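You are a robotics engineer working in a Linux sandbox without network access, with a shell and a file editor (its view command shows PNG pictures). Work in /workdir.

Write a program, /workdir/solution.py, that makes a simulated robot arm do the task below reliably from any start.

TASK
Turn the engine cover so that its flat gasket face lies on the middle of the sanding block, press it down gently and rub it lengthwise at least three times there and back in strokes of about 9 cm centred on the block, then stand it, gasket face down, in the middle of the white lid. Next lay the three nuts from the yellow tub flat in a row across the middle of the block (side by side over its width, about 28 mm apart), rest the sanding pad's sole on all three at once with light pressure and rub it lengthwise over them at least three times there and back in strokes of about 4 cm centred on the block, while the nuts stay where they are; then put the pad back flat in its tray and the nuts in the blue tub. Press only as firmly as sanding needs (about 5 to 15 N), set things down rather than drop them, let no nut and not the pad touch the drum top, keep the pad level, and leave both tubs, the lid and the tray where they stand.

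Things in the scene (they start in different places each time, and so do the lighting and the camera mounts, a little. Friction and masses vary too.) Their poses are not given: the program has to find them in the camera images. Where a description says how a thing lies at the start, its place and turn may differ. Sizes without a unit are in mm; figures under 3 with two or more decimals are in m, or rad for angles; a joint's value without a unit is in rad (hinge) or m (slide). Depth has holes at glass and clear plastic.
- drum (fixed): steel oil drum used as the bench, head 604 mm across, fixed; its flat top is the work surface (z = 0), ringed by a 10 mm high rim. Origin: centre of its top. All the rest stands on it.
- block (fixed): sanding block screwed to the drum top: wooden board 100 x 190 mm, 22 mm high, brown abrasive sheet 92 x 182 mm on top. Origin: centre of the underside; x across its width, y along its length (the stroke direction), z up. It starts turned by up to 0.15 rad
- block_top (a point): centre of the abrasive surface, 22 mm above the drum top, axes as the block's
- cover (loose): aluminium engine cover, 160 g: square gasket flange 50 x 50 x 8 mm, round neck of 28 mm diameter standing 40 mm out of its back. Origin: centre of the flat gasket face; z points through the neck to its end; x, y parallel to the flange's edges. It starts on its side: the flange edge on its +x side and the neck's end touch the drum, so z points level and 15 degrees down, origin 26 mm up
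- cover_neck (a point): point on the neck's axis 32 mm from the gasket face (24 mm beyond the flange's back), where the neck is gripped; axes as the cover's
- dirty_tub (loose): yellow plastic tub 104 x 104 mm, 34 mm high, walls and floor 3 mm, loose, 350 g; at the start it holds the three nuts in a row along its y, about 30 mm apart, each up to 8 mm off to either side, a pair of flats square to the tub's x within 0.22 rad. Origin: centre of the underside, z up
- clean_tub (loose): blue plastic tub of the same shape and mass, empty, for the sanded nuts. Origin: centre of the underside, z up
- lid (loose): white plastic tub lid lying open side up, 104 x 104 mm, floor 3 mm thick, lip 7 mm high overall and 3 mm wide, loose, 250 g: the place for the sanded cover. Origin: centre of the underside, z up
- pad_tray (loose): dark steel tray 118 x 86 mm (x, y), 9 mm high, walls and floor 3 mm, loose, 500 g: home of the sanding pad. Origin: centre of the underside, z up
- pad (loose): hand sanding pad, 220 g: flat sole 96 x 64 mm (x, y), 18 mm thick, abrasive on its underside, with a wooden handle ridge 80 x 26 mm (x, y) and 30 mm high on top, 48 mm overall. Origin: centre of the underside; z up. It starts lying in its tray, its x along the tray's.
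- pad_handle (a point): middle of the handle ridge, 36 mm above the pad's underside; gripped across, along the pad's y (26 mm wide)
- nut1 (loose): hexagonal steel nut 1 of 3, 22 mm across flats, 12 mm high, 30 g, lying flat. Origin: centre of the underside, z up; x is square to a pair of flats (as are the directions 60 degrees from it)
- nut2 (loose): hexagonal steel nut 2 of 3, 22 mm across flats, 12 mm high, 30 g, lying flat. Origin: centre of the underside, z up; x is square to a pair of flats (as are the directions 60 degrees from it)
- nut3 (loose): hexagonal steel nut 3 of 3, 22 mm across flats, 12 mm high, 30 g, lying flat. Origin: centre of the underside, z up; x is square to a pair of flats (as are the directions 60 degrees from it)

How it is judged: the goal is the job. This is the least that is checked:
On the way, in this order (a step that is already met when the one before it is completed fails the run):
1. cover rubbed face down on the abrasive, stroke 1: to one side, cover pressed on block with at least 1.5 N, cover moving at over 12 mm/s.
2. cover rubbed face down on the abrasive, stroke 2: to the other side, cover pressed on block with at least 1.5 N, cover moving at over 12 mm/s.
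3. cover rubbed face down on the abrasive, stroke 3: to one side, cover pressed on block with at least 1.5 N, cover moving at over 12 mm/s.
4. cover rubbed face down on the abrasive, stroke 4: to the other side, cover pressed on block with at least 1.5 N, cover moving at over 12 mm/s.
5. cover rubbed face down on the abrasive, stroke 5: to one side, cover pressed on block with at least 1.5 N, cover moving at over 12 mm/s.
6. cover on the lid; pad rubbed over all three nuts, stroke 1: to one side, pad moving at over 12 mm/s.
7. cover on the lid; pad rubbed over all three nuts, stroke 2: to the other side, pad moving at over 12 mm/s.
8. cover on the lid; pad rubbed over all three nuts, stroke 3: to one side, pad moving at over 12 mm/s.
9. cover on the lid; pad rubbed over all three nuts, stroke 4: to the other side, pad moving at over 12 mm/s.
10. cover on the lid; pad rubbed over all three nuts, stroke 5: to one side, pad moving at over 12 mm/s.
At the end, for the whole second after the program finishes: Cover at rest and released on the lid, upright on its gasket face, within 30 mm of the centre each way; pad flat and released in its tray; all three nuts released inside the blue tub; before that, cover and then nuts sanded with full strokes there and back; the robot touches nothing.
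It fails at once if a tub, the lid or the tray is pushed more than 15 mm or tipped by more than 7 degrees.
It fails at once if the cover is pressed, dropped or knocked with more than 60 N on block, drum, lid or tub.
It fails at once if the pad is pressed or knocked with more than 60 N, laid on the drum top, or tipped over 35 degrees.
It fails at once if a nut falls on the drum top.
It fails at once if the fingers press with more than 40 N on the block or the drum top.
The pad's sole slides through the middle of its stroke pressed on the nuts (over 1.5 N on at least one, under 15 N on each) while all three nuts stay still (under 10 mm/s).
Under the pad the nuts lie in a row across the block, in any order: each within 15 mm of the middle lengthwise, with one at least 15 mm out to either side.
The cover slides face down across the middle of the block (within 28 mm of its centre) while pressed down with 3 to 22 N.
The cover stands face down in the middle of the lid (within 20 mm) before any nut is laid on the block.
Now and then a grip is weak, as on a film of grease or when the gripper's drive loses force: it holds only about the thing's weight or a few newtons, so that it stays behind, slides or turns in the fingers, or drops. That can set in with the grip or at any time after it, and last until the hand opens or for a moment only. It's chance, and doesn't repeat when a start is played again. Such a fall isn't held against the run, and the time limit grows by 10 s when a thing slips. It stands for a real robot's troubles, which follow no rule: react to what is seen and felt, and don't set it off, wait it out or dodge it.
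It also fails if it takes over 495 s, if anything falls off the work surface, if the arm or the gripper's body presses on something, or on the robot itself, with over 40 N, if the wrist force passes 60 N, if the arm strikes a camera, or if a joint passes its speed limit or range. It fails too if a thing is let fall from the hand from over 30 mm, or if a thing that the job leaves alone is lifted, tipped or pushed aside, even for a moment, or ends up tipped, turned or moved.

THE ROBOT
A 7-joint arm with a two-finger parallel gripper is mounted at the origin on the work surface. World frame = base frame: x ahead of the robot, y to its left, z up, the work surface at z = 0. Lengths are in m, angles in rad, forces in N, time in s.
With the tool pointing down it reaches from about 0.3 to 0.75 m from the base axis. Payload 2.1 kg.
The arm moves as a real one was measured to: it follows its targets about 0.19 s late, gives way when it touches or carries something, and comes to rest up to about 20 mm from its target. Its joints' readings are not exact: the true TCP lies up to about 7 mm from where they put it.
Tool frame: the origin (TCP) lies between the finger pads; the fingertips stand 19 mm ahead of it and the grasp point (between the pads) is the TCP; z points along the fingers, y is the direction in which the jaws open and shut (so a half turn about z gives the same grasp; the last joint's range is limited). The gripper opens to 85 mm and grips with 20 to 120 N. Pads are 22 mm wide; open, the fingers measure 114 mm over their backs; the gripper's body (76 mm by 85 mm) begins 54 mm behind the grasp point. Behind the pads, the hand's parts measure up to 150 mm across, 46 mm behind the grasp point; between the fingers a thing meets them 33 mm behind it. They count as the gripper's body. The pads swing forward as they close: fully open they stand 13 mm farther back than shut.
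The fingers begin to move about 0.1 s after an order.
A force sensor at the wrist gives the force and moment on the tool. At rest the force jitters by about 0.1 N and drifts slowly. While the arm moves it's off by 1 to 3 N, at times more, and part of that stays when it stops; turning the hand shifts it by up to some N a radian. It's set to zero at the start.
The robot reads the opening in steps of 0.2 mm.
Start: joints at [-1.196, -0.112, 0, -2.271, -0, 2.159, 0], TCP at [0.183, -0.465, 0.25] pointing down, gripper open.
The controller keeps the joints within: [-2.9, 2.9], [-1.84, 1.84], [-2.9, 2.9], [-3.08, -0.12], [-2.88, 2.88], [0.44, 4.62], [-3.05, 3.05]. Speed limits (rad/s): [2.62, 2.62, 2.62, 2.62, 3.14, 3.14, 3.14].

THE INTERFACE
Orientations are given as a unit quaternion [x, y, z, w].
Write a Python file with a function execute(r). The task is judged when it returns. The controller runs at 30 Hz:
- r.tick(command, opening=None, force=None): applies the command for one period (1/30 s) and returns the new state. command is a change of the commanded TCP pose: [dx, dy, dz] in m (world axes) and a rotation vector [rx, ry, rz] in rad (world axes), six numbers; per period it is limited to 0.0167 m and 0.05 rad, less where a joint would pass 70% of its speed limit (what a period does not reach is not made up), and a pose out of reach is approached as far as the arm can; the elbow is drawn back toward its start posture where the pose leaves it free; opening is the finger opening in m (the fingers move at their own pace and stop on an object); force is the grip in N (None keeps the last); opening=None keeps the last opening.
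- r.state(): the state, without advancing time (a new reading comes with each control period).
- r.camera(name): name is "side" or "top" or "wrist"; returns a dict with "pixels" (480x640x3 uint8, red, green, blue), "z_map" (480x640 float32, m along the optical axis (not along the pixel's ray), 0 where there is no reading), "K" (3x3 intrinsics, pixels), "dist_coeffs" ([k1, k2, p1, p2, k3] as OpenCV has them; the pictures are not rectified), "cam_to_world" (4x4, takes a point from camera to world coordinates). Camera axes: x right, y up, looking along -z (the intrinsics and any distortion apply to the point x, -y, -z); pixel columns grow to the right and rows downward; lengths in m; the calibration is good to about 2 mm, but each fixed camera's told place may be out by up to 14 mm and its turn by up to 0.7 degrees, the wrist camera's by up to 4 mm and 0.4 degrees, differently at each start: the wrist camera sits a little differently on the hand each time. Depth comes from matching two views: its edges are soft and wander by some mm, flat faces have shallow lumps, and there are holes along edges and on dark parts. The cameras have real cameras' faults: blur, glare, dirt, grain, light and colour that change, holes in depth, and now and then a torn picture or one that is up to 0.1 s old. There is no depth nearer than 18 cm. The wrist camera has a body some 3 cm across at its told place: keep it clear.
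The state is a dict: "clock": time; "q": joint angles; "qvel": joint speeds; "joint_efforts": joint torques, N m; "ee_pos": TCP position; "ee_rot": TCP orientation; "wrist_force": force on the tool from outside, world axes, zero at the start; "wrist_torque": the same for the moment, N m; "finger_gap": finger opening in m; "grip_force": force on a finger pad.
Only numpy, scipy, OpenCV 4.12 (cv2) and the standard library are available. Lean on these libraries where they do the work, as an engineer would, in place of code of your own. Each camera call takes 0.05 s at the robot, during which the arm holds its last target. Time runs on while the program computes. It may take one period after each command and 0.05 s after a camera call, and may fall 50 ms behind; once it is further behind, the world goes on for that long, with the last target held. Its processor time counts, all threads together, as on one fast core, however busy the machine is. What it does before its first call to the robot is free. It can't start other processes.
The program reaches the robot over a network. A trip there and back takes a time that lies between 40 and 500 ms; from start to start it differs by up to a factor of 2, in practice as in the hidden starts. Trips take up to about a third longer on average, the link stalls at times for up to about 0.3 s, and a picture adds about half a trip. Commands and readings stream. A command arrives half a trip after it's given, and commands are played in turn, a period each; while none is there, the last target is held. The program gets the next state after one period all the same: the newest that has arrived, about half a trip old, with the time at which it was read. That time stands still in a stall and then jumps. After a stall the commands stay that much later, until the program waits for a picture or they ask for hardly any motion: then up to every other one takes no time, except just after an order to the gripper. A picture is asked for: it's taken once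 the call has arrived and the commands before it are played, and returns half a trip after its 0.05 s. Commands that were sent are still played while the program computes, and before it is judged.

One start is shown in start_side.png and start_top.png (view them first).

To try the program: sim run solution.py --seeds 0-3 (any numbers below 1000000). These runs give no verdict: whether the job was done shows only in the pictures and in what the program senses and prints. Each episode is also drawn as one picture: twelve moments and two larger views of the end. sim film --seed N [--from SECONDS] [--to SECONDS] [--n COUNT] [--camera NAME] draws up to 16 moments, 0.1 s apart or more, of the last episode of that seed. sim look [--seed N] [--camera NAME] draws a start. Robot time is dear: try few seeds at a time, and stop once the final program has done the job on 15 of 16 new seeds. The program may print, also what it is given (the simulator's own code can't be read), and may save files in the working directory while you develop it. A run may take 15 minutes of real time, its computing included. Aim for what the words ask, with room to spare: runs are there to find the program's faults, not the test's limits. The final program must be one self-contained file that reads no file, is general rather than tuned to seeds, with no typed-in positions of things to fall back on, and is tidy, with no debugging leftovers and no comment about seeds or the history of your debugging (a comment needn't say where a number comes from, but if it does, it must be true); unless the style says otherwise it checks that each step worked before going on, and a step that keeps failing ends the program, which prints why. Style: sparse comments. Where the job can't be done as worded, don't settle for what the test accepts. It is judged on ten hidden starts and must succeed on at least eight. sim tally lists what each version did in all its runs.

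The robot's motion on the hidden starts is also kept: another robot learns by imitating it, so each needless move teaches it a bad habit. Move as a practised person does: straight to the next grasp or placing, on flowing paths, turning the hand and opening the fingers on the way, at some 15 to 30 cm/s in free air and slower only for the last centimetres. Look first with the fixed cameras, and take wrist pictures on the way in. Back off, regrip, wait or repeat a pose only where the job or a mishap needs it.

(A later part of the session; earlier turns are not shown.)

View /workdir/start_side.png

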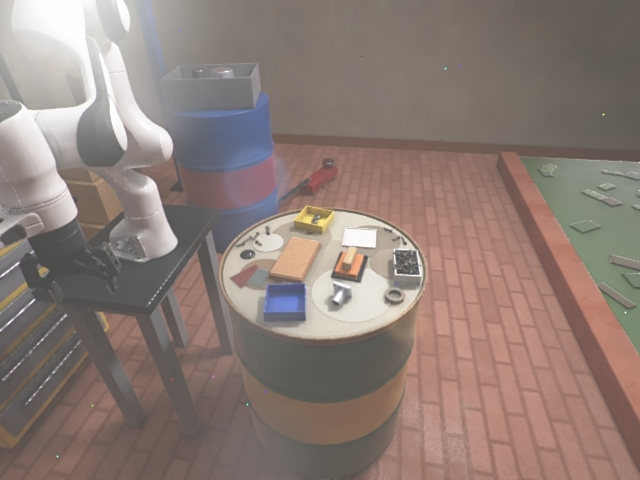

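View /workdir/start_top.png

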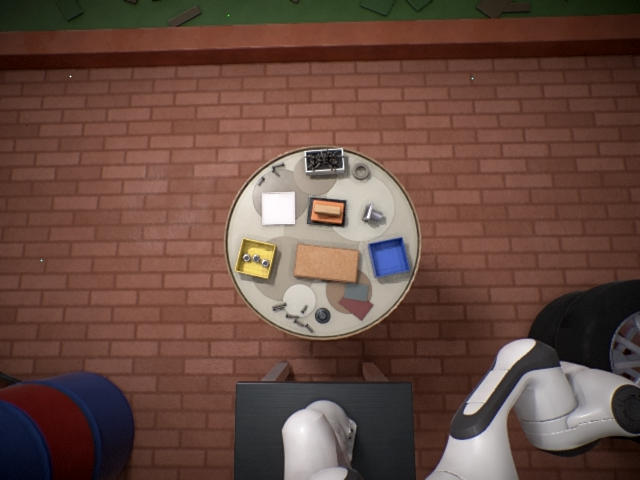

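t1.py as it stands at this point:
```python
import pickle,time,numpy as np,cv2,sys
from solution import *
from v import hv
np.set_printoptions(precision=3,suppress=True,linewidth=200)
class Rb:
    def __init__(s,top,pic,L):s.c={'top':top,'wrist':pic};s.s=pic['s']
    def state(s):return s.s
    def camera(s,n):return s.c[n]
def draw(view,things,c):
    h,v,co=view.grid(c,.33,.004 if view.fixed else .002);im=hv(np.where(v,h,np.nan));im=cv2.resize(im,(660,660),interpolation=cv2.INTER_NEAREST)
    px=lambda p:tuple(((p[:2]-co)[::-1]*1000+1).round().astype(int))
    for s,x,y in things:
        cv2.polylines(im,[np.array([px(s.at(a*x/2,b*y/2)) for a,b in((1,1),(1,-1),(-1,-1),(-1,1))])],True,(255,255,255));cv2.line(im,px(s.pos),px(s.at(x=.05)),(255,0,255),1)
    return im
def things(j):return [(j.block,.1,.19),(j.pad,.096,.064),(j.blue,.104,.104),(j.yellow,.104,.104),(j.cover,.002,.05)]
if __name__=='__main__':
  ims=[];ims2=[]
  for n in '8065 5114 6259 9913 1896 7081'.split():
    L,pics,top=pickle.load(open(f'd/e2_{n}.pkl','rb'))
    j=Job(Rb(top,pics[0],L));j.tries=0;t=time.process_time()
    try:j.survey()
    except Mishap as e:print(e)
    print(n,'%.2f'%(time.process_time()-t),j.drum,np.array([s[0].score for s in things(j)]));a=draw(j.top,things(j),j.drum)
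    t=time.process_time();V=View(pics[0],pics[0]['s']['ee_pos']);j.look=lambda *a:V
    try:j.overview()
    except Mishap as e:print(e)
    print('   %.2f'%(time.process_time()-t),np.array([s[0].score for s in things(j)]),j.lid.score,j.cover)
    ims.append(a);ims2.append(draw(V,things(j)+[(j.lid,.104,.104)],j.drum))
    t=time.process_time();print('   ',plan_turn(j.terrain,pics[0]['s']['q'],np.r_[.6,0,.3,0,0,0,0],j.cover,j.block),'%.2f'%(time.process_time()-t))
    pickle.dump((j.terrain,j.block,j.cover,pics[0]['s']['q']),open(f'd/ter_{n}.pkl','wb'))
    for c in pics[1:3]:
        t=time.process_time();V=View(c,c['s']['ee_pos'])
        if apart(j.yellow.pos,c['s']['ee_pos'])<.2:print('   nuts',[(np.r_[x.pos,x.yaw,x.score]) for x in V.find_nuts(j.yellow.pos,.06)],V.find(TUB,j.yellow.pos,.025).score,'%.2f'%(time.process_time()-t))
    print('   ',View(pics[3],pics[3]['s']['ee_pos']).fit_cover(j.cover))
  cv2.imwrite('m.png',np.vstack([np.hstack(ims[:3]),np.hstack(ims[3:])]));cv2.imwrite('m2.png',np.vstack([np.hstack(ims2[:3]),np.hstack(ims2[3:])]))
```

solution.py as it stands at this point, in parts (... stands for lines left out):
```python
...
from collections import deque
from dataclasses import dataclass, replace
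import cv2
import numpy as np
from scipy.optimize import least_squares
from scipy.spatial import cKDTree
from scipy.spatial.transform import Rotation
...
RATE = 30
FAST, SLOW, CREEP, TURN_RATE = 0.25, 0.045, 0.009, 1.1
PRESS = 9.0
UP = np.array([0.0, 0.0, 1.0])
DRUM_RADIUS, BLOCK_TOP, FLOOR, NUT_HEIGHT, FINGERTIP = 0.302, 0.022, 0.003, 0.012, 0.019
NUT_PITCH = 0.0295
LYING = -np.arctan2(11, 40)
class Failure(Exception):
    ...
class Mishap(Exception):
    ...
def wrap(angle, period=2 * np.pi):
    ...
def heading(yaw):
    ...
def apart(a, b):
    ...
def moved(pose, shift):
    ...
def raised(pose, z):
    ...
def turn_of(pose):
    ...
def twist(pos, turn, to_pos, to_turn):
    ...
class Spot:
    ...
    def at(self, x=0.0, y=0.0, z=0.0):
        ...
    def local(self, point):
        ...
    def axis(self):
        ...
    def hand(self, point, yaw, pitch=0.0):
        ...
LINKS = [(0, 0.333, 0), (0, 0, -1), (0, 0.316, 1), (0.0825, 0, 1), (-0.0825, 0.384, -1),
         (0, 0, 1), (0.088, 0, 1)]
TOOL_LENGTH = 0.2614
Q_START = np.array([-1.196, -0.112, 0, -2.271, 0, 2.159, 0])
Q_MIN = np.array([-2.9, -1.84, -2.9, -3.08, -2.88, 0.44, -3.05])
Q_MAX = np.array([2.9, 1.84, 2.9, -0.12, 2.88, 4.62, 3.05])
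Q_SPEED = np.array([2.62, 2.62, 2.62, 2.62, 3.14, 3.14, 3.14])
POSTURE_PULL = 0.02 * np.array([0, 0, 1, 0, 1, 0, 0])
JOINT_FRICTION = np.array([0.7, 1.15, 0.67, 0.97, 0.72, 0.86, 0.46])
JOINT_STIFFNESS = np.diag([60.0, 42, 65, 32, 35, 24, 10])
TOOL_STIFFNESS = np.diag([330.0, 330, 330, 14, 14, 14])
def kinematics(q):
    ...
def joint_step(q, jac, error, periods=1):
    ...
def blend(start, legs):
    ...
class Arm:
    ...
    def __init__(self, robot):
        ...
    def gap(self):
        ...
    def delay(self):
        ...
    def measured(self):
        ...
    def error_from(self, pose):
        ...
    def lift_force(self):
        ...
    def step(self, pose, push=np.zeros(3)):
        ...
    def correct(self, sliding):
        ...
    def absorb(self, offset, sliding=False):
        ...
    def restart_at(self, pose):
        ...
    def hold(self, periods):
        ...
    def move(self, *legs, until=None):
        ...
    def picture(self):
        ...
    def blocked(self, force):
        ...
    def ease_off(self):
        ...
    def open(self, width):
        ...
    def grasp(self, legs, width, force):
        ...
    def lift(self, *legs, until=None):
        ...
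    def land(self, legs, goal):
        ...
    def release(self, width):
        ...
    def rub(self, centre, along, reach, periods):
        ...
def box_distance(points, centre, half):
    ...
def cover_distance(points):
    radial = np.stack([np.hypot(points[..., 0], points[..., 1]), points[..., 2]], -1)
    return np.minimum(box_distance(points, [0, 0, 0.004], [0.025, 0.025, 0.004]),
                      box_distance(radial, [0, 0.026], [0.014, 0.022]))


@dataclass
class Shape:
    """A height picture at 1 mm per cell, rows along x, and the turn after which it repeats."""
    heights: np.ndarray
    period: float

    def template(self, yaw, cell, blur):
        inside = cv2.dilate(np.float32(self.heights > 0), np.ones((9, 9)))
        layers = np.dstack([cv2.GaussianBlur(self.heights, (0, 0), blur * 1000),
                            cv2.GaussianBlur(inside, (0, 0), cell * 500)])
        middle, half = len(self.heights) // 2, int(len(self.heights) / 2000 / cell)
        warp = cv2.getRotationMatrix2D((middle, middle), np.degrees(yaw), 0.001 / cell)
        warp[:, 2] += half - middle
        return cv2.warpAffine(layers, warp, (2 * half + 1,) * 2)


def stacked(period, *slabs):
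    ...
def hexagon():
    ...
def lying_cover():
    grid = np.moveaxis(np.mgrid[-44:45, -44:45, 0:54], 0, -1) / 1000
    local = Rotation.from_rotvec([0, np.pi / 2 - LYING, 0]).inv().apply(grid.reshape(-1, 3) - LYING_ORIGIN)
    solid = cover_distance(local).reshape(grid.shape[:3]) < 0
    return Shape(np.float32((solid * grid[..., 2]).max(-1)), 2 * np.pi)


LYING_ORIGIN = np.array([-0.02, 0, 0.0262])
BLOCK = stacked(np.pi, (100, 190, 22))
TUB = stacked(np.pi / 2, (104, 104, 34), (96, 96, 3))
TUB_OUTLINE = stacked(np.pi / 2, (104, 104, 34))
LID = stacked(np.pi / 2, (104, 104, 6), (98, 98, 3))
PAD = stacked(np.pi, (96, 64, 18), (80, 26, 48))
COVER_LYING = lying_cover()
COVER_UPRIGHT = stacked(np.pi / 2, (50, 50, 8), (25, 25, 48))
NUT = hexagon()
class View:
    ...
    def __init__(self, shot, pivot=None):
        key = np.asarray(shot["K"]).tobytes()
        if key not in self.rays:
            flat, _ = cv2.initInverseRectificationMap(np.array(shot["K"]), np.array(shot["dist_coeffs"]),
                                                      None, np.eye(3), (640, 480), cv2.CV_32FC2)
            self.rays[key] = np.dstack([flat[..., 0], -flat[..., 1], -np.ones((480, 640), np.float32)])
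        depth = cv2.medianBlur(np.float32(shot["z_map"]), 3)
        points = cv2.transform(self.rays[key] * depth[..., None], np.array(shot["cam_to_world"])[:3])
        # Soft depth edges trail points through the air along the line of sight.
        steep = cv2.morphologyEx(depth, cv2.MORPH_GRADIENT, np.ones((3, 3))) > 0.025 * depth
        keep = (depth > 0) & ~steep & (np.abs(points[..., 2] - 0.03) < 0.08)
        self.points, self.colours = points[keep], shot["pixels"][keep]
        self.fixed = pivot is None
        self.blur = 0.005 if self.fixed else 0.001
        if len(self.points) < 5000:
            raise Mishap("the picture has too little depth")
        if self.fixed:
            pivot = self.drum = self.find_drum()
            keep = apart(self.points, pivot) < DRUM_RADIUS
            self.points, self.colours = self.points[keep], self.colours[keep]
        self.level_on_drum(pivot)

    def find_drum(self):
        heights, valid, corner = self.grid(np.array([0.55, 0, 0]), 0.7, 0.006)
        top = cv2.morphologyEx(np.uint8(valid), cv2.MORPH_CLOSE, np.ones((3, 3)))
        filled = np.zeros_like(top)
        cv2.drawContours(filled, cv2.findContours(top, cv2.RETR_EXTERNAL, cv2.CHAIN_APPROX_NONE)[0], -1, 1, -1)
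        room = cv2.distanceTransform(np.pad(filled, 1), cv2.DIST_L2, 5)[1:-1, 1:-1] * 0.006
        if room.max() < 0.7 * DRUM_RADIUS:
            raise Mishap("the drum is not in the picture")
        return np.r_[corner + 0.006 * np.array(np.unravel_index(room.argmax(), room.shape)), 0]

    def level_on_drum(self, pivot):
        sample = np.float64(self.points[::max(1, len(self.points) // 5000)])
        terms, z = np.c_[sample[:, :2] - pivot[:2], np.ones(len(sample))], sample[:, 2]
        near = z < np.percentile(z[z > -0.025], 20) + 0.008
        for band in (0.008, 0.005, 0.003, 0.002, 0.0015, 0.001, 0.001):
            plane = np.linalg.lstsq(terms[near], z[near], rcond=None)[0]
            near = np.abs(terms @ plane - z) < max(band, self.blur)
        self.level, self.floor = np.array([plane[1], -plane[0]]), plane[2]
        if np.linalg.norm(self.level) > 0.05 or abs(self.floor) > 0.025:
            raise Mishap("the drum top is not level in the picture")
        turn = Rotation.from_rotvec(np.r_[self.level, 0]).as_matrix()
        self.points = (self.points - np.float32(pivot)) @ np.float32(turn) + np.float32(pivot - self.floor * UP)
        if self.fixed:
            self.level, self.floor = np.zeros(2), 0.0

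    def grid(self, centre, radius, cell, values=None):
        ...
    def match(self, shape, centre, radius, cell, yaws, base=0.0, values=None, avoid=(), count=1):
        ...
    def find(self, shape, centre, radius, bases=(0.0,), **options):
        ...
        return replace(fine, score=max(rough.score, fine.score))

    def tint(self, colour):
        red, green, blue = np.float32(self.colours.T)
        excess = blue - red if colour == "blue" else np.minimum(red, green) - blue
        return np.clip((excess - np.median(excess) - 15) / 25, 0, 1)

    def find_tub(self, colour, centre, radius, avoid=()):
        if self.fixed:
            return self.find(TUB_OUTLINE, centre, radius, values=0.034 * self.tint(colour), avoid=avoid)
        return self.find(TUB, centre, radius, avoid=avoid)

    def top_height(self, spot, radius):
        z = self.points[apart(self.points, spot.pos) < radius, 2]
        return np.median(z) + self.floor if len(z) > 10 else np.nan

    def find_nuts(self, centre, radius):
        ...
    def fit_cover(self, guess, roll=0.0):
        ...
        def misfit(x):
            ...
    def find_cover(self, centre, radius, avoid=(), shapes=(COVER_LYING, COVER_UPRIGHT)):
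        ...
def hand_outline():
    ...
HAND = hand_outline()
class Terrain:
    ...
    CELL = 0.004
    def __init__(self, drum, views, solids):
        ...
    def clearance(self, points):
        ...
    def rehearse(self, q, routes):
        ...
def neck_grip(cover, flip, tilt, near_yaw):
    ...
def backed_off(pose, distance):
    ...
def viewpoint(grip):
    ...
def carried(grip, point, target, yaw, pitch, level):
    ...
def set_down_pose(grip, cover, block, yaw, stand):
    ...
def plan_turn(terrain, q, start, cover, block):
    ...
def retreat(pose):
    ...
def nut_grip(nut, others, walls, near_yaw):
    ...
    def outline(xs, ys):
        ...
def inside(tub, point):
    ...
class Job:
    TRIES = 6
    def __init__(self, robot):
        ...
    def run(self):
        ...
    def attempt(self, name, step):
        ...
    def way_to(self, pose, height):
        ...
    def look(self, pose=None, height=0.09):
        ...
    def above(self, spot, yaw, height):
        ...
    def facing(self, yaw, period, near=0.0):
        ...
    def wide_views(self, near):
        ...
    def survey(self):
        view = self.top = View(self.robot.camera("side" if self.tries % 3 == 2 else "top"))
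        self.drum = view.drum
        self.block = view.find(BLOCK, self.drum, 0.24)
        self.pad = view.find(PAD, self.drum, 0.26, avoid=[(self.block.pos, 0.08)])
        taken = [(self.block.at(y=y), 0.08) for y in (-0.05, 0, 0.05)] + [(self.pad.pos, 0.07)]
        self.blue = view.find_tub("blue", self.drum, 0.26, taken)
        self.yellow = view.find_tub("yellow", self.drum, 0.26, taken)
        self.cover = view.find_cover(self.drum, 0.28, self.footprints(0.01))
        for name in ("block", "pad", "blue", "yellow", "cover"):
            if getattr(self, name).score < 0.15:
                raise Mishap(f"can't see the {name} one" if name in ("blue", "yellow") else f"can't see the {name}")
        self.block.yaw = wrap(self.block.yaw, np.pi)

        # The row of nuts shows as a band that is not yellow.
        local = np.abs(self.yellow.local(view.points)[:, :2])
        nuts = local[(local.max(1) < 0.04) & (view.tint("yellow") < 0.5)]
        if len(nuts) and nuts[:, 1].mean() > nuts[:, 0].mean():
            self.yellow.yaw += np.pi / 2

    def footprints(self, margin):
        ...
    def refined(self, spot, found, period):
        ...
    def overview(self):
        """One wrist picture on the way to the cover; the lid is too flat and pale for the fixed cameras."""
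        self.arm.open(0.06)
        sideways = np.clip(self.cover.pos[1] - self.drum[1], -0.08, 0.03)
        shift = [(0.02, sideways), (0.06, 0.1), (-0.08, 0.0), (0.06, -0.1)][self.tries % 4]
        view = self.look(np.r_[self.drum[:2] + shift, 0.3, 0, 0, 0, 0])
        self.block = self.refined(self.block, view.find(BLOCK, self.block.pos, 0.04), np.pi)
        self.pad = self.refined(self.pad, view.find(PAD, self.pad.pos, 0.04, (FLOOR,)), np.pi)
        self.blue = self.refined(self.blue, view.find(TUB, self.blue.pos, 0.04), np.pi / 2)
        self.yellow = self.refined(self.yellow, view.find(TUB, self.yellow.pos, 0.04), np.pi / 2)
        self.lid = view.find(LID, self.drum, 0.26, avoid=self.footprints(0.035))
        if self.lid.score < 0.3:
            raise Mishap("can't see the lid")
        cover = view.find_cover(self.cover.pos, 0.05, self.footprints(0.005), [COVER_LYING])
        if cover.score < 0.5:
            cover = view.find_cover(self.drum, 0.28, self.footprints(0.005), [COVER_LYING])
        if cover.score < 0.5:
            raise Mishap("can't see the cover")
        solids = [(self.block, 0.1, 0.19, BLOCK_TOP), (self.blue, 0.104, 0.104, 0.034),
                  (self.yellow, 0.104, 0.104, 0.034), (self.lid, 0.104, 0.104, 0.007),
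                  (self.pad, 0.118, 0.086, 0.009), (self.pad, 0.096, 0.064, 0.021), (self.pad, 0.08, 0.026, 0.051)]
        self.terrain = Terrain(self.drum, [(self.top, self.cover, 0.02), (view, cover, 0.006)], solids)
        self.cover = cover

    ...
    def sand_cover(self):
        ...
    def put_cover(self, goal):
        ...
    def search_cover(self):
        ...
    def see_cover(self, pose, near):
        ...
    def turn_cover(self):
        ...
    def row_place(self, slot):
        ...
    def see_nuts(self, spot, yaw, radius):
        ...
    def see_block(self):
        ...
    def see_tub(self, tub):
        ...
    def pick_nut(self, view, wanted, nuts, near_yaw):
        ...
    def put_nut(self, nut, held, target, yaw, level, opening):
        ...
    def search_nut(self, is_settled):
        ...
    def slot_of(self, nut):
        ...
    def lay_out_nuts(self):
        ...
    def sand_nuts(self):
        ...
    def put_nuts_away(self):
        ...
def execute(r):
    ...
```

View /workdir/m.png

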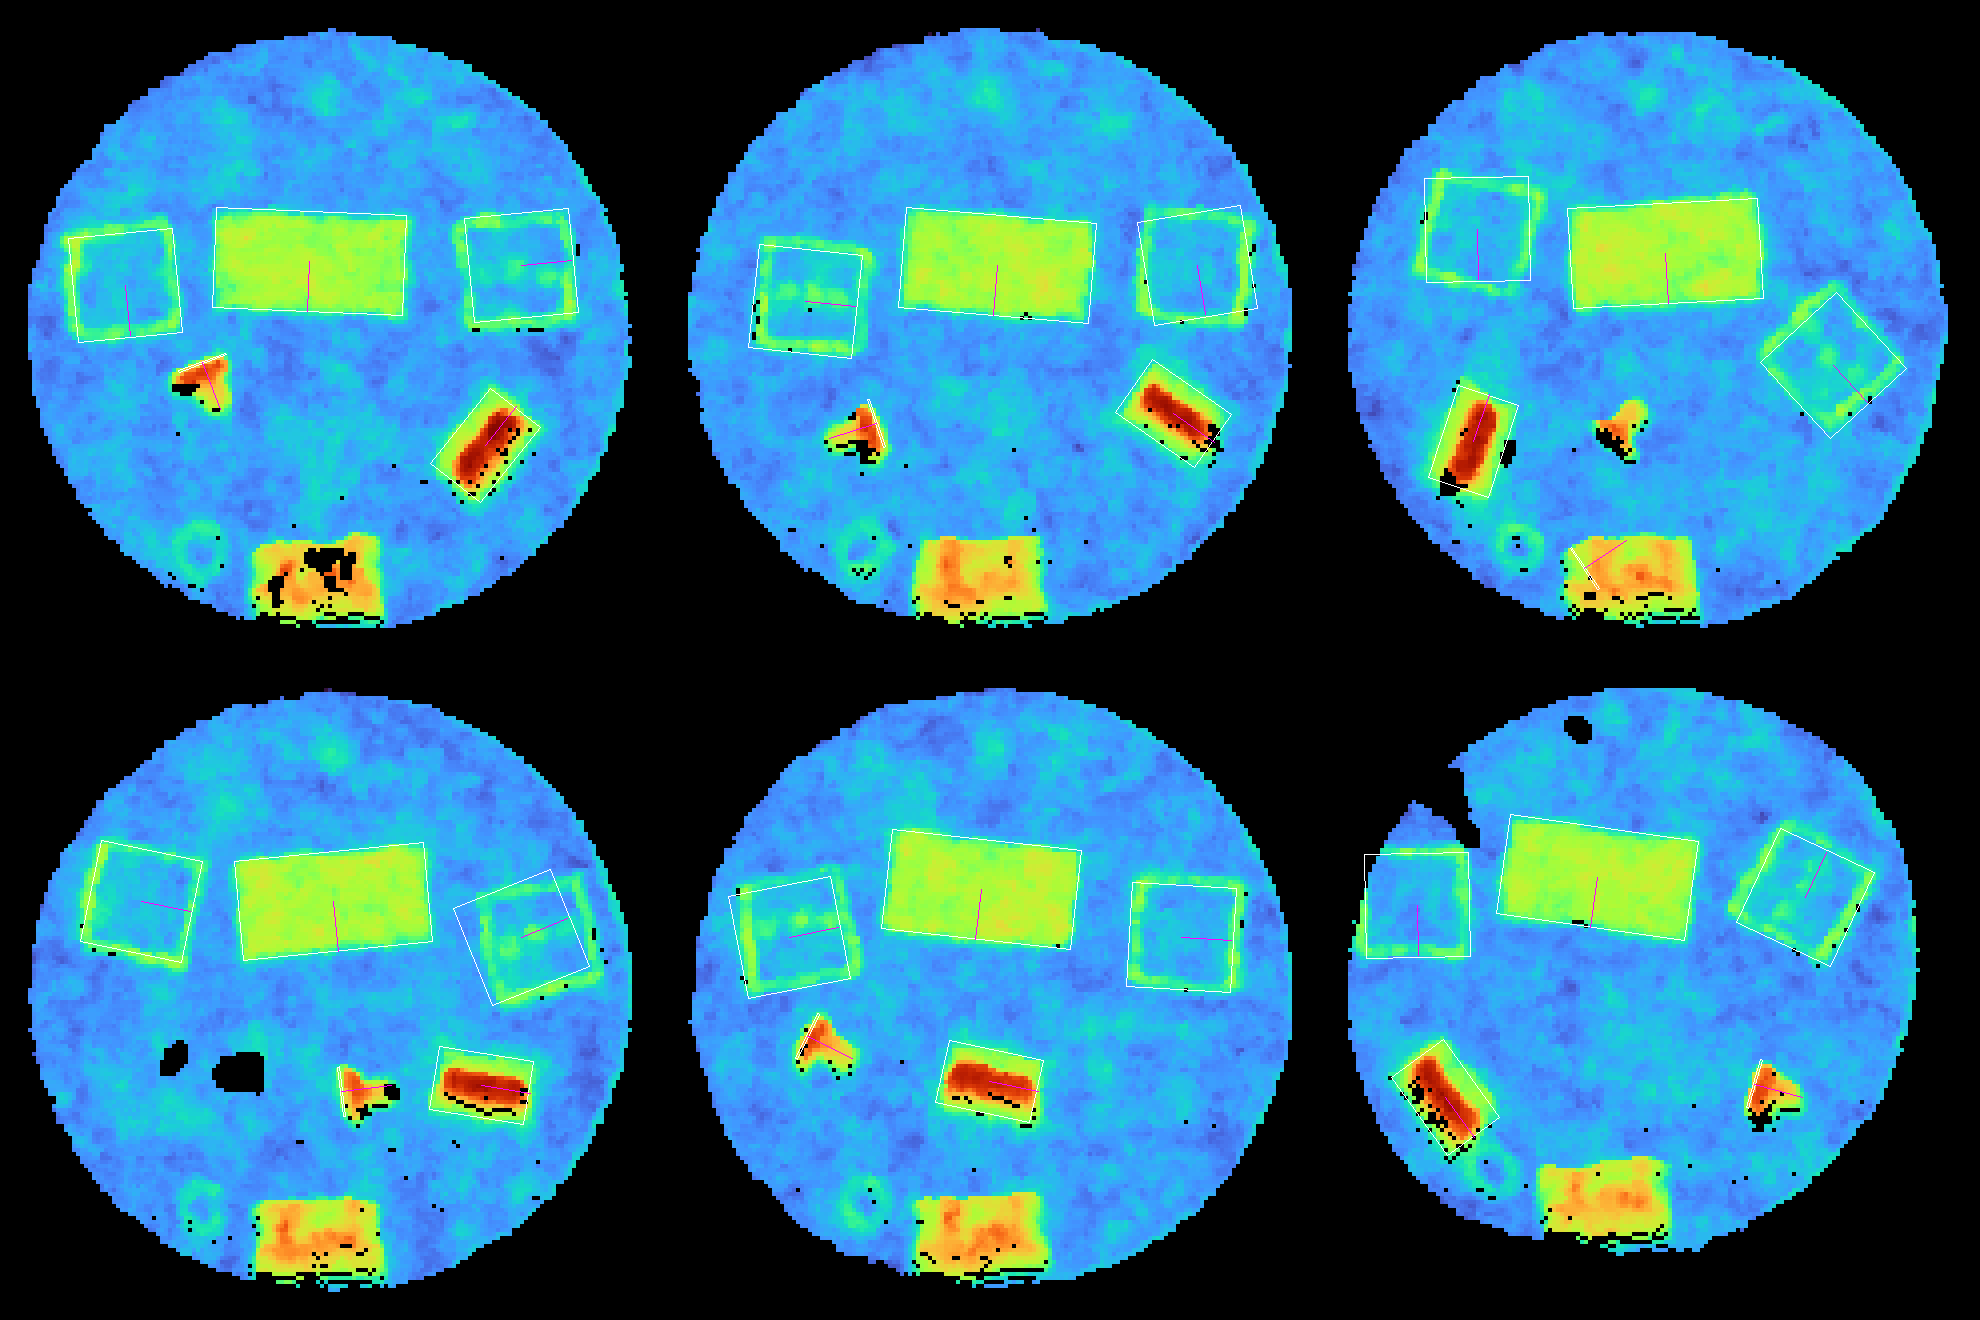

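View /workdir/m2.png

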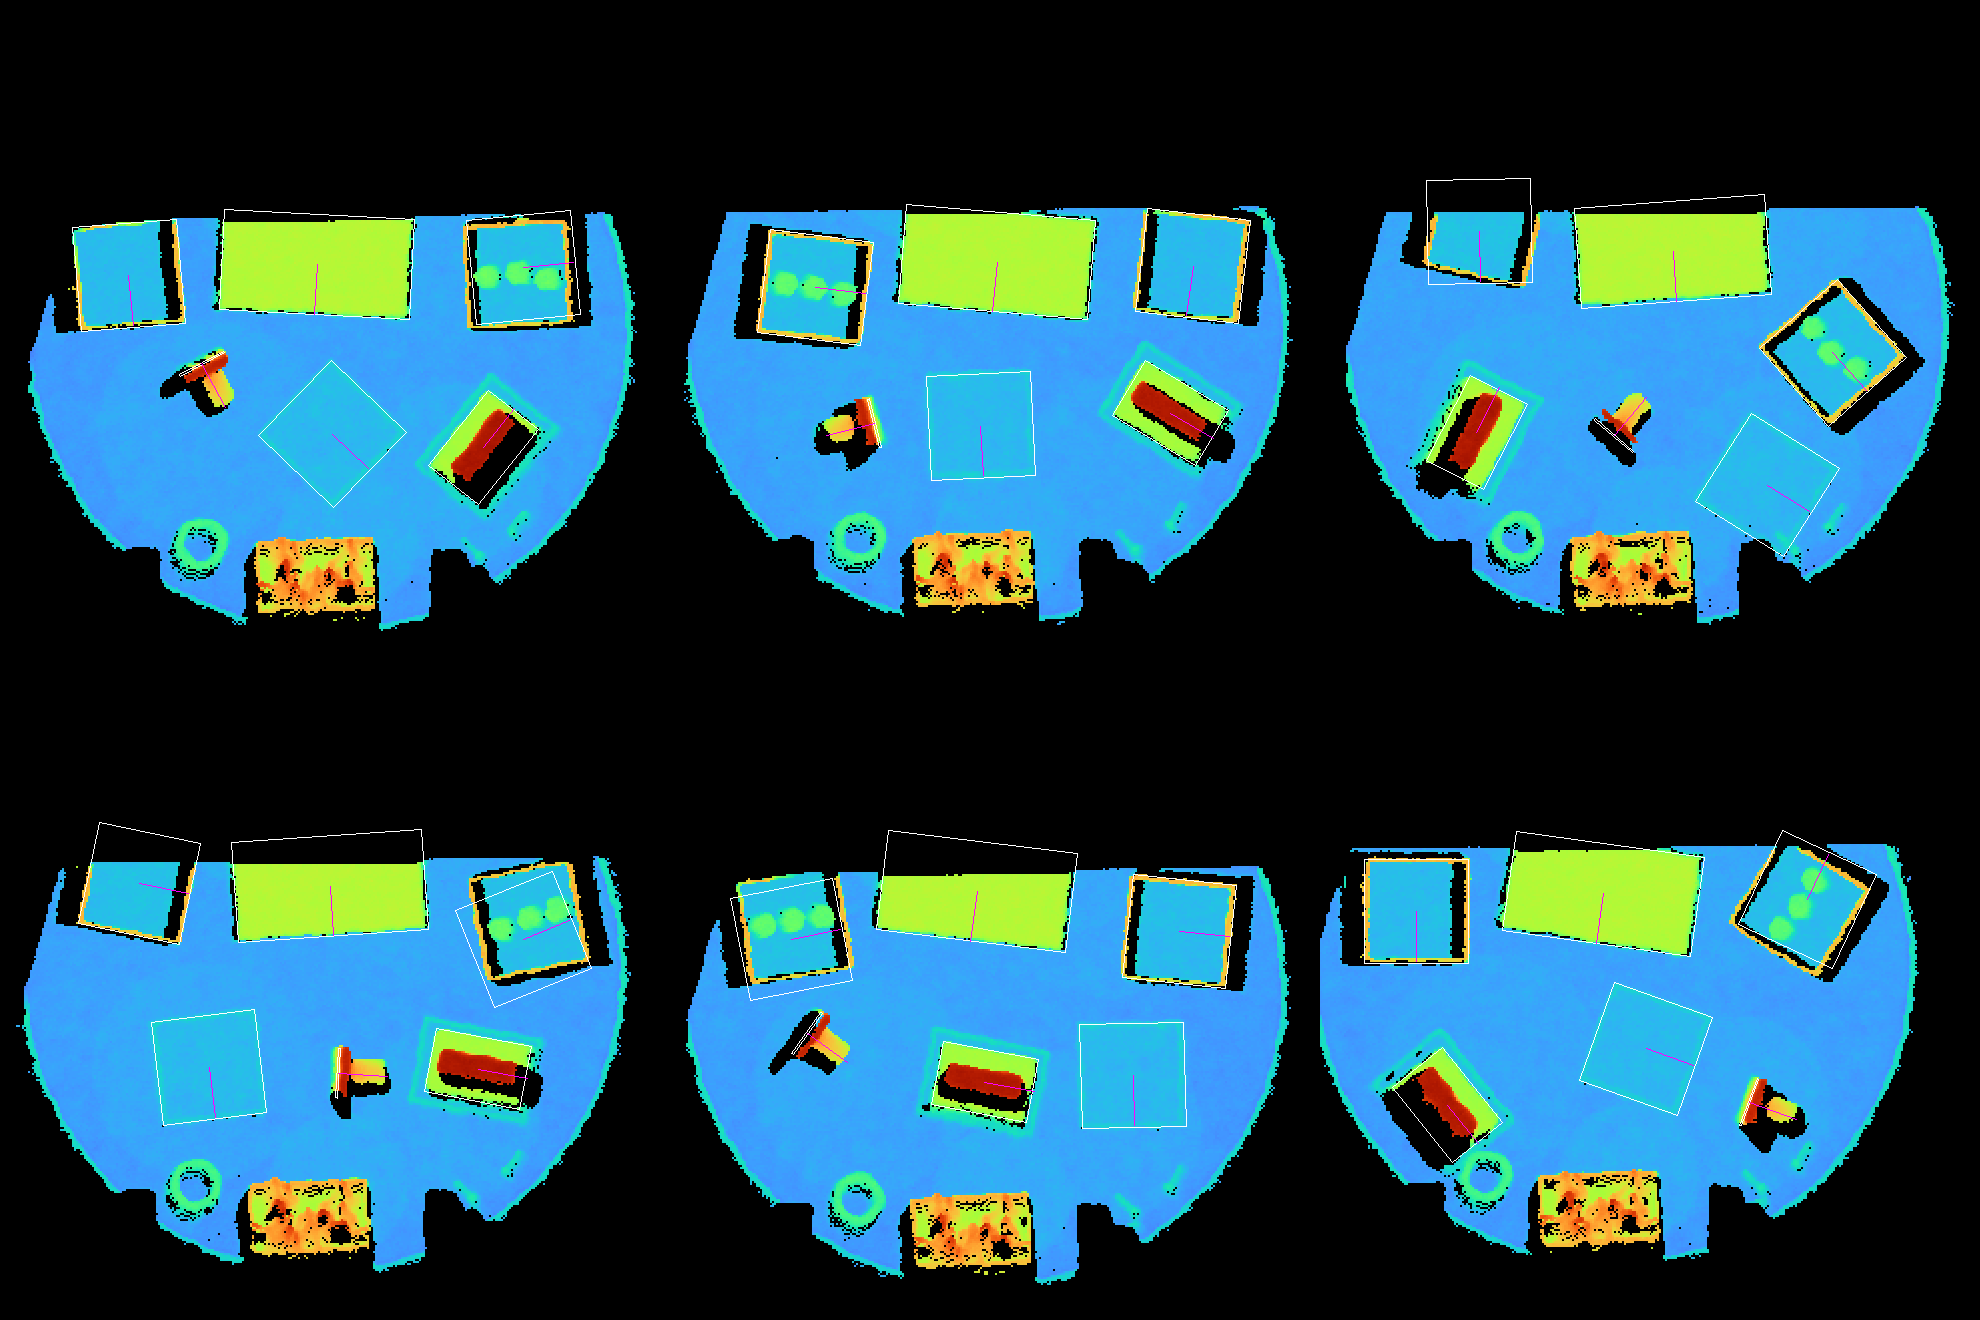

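```bash
cd /workdir; python3 - <<'E'
s=open('solution.py').read()
def rep(a,b):
    global s
    assert s.count(a)==1,(a,s.count(a));s=s.replace(a,b)
rep('''        keep = (depth > 0) & ~steep & (np.abs(points[..., 2] - 0.03) < 0.08)
        self.points, self.colours = points[keep], shot["pixels"][keep]
        self.fixed = pivot is None
''','''        self.fixed = pivot is None
        keep = (depth > 0) & (self.fixed | ~steep) & (np.abs(points[..., 2] - 0.03) < 0.08)
        self.points, self.colours = points[keep], shot["pixels"][keep]
''')
a=s.index("        heights, valid, corner = self.grid(np.array([0.55");b=s.index("    def level_on_drum")
s=s[:a]+'''        _, valid, corner = self.grid(np.zeros(3), 1.1, 0.006)
        top = cv2.morphologyEx(np.uint8(valid), cv2.MORPH_CLOSE, np.ones((2, 2)))
        top = cv2.morphologyEx(top, cv2.MORPH_OPEN, np.ones((5, 5)))
        for outline in cv2.findContours(top, cv2.RETR_EXTERNAL, cv2.CHAIN_APPROX_NONE)[0]:
            (column, row), radius = cv2.minEnclosingCircle(outline)
            if abs(radius * 0.006 - DRUM_RADIUS) < 0.025 and cv2.contourArea(outline) > 0.75 * np.pi * radius ** 2:
                return np.r_[corner + 0.006 * np.array([row, column]), 0]
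        raise Mishap("can't see the drum")

'''+s[b:]
rep("TUB = stacked(np.pi / 2, (104, 104, 34), (96, 96, 3))","TUB_WALLS = stacked(np.pi / 2, (106, 106, 34), (96, 96, 0))")
rep('''    def find_tub(self, colour, centre, radius, avoid=()):
        if self.fixed:
            return self.find(TUB_OUTLINE, centre, radius, values=0.034 * self.tint(colour), avoid=avoid)
        return self.find(TUB, centre, radius, avoid=avoid)
''','''    def find_tub(self, centre, radius):
        return self.find(TUB_WALLS, centre, radius, values=np.float32(0.03) * (self.points[:, 2] > 0.021))
''')
rep('''        self.blue = view.find_tub("blue", self.drum, 0.26, taken)
        self.yellow = view.find_tub("yellow", self.drum, 0.26, taken)
''','''        self.blue, self.yellow = (view.find(TUB_OUTLINE, self.drum, 0.26, values=0.034 * view.tint(colour), avoid=taken)
                                  for colour in ("blue", "yellow"))
''')
s=s.replace("view.find(TUB, ","view.find_tub(")
rep("inside = cv2.dilate(np.float32(self.heights > 0), np.ones((9, 9)))","inside = cv2.dilate(np.float32(self.heights > 0), np.ones((self.margin * 2 + 1,) * 2))")
rep("    period: float\n","    period: float\n    margin: int = 4\n")
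rep("np.mgrid[-44:45, -44:45, 0:54]","np.mgrid[-48:49, -48:49, 0:54]")
rep("max(-1)), 2 * np.pi)","max(-1)), 2 * np.pi, 10)")
open('solution.py','w').write(s)
E
OMP_NUM_THREADS=1 python3 t1.py | grep -v Spot.pos=array.*level.*elevation.*XX | cut -c1-170
cat > t2.py <<'E'
import pickle,numpy as np
from solution import *
for n in '8065 5114 6259 9913 1896 7081'.split():
    ter,block,cover,q=pickle.load(open(f'd/ter_{n}.pkl','rb'));o=[]
    for y in range(-180,180,30):
        mid=cover.pos+.016*cover.axis();c=replace(cover,yaw=np.radians(y));c.pos=mid-.016*c.axis()
        try:p=plan_turn(ter,q,np.r_[.6,0,.3,0,0,0,0],c,block);o.append('%d:%s%d/%d%s'%(y,'+-'[p[0]],np.degrees(p[1])+.5,np.degrees(p[3]),'' if p[4] else 'L'))
        except Failure:o.append('%d:X'%y)
    print(cover.pos.round(2),*o)
    o=[]
    for y in (90,-90):
        c=replace(cover,yaw=block.yaw+np.radians(y));c.pos=block.at(z=.043)-.02*c.axis()
        p=plan_turn(ter,q,np.r_[.6,0,.3,0,0,0,0],c,block);o.append('%d:%s%d/%d%s'%(y,'+-'[p[0]],np.degrees(p[1])+.5,np.degrees(p[3]),'' if p[4] else 'L'))
    print('    on block',*o)
E
OMP_NUM_THREADS=1 python3 t2.py
cat > dbg.py <<'E'

# ---- dev recorder
import pickle, time, traceback, sys
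_LOG=[];_PICS=[];_EV=[]
def _wrapm(cls,name,fmt=None):
    f=getattr(cls,name)
    def g(self,*a,**k):
        _EV.append((len(_LOG),name,'in'));r=f(self,*a,**k);_EV.append((len(_LOG),name,'out'))
        if fmt:print('%5.1f'%self.state['clock'],name,fmt(self,a,r))
        return r
    setattr(cls,name,g)
np.set_printoptions(precision=1,suppress=True,linewidth=200)
def _e(m,g):return str((m-g)[:3]*1e3)+str(np.degrees((m-g)[3:5]))
_wrapm(Arm,'grasp',lambda s,a,r:_e(r,a[0][-1][0])+' gap %.1f F %.0f'%(s.gap*1e3,s.state['grip_force']))
_wrapm(Arm,'land',lambda s,a,r:_e(s.measured(),a[1])+' lag %.0f'%s.lag)
_wrapm(Arm,'rub',lambda s,a,r:r);_wrapm(Arm,'release');_wrapm(Arm,'picture')
_pt=plan_turn
def plan_turn(*a):
    r=_pt(*a);print('plan',a[3].pos*1e3,'%.0f'%np.degrees(a[3].yaw),r[0],np.degrees(r[1:4]),r[4]);return r
class _Rec:
    def __init__(s,r):s.r=r
    def state(s):return s.r.state()
    def tick(s,c,*a):
        st=s.r.tick(c,*a);A=s.job.arm
        _LOG.append(dict(st,ref=A.pose,sent=A.sent[0],sentr=A.sent[1].as_quat(),order=a,fr=A.friction,trim=A.trim.copy(),qref=A.q,lag=A.lag));return st
    def camera(s,n):
        c=s.r.camera(n);_PICS.append(dict(c,name=n,i=len(_LOG),s=s.r.state()));return c
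def execute(r):
    rec=_Rec(r);job=rec.job=Job(rec)
    try:job.run();print('DONE')
    except Failure as f:print('Stopped',f)
    except Exception:traceback.print_exc(file=sys.stdout)
    finally:
        name='d/r_%04d.pkl'%int(abs(_PICS[0]['cam_to_world'][0,3])*1e6%10000);print(name)
        pickle.dump((_LOG,_PICS,_EV,{k:vars(v) for k,v in vars(job).items() if isinstance(v,Spot)}),open(name,'wb'))
E
cat > go.sh <<'E'
cat solution.py dbg.py > dev.py; sim run dev.py --seeds $1
E
```

```text
8065 1.15 [ 0.553 -0.001  0.   ] [0.962 0.861 0.888 0.693 0.763]
   0.85 [0.938 0.824 0.888 0.493 0.988] 0.8006645 Spot(pos=array([ 0.576, -0.13 ,  0.03 ]), yaw=np.float64(0.49135302911615547), level=array([-0.018,  0.005]), score=np.f
    (1, np.float64(0.6283185307179586), np.float64(-2.650239624473638), np.float64(-1.3962634015954636), True) 0.18
[ 0.58 -0.13  0.03] -180:-36/80 -150:-36/80 -120:-36/80 -90:+0/-93L -60:-36/80 -30:+0/-93L 0:+0/86L 30:-36/-80 60:-36/-80 90:-36/-80 120:-36/-80 150:-0/-93L
    on block 90:-36/-80 -90:-36/80
[ 0.64 -0.12  0.03] -180:-36/80 -150:-36/80 -120:-36/80 -90:-36/80 -60:+0/-94L -30:+0/-94L 0:+0/85L 30:+0/85L 60:-36/-80 90:-36/-80 120:-36/-80 150:-36/-80
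    on block 90:-36/-80 -90:+54/-80
[ 0.65 -0.04  0.03] -180:-36/-59 -150:X -120:X -90:+30/-85L -60:X -30:X 0:X 30:X 60:X 90:-36/-80 120:-36/-80 150:-15/-85L
    on block 90:+54/80 -90:-36/80
[0.64 0.01 0.03] -180:-36/-80 -150:-36/80 -120:-36/80 -90:-36/80 -60:-36/80 -30:+0/-85L 0:+0/-85L 30:+0/94L 60:+0/94L 90:+15/94L 120:-0/-85L 150:-36/-80
    on block 90:+54/80 -90:-36/80
[ 0.59 -0.18  0.03] -180:-36/80 -150:-36/80 -120:-36/80 -90:+0/-97L -60:-36/80 -30:+0/-97L 0:+0/82L 30:-36/-80 60:-36/-80 90:+48/80 120:-0/-97L 150:-0/-97L
    on block 90:-36/-80 -90:-36/80
[0.68 0.13 0.03] -180:-36/-80 -150:-36/80 -120:-36/80 -90:-36/80 -60:-36/80 -30:+0/-97L 0:+0/-97L 30:+0/82L 60:+0/82L 90:-36/-80 120:-36/-80 150:-36/-80
    on block 90:-36/-80 -90:+54/-80
Traceback (most recent call last):
  File "/workdir/t1.py", line 33, in <module>
    if apart(j.yellow.pos,c['s']['ee_pos'])<.2:print('   nuts',[(np.r_[x.pos,x.yaw,x.score]) for x in V.find_nuts(j.yellow.pos,.06)],V.find(TUB,j.yellow.pos,.025).score,'%.2f'%(time.process_time()-t))
                                                                                                                                            ^^^
NameError: name 'TUB' is not defined
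```

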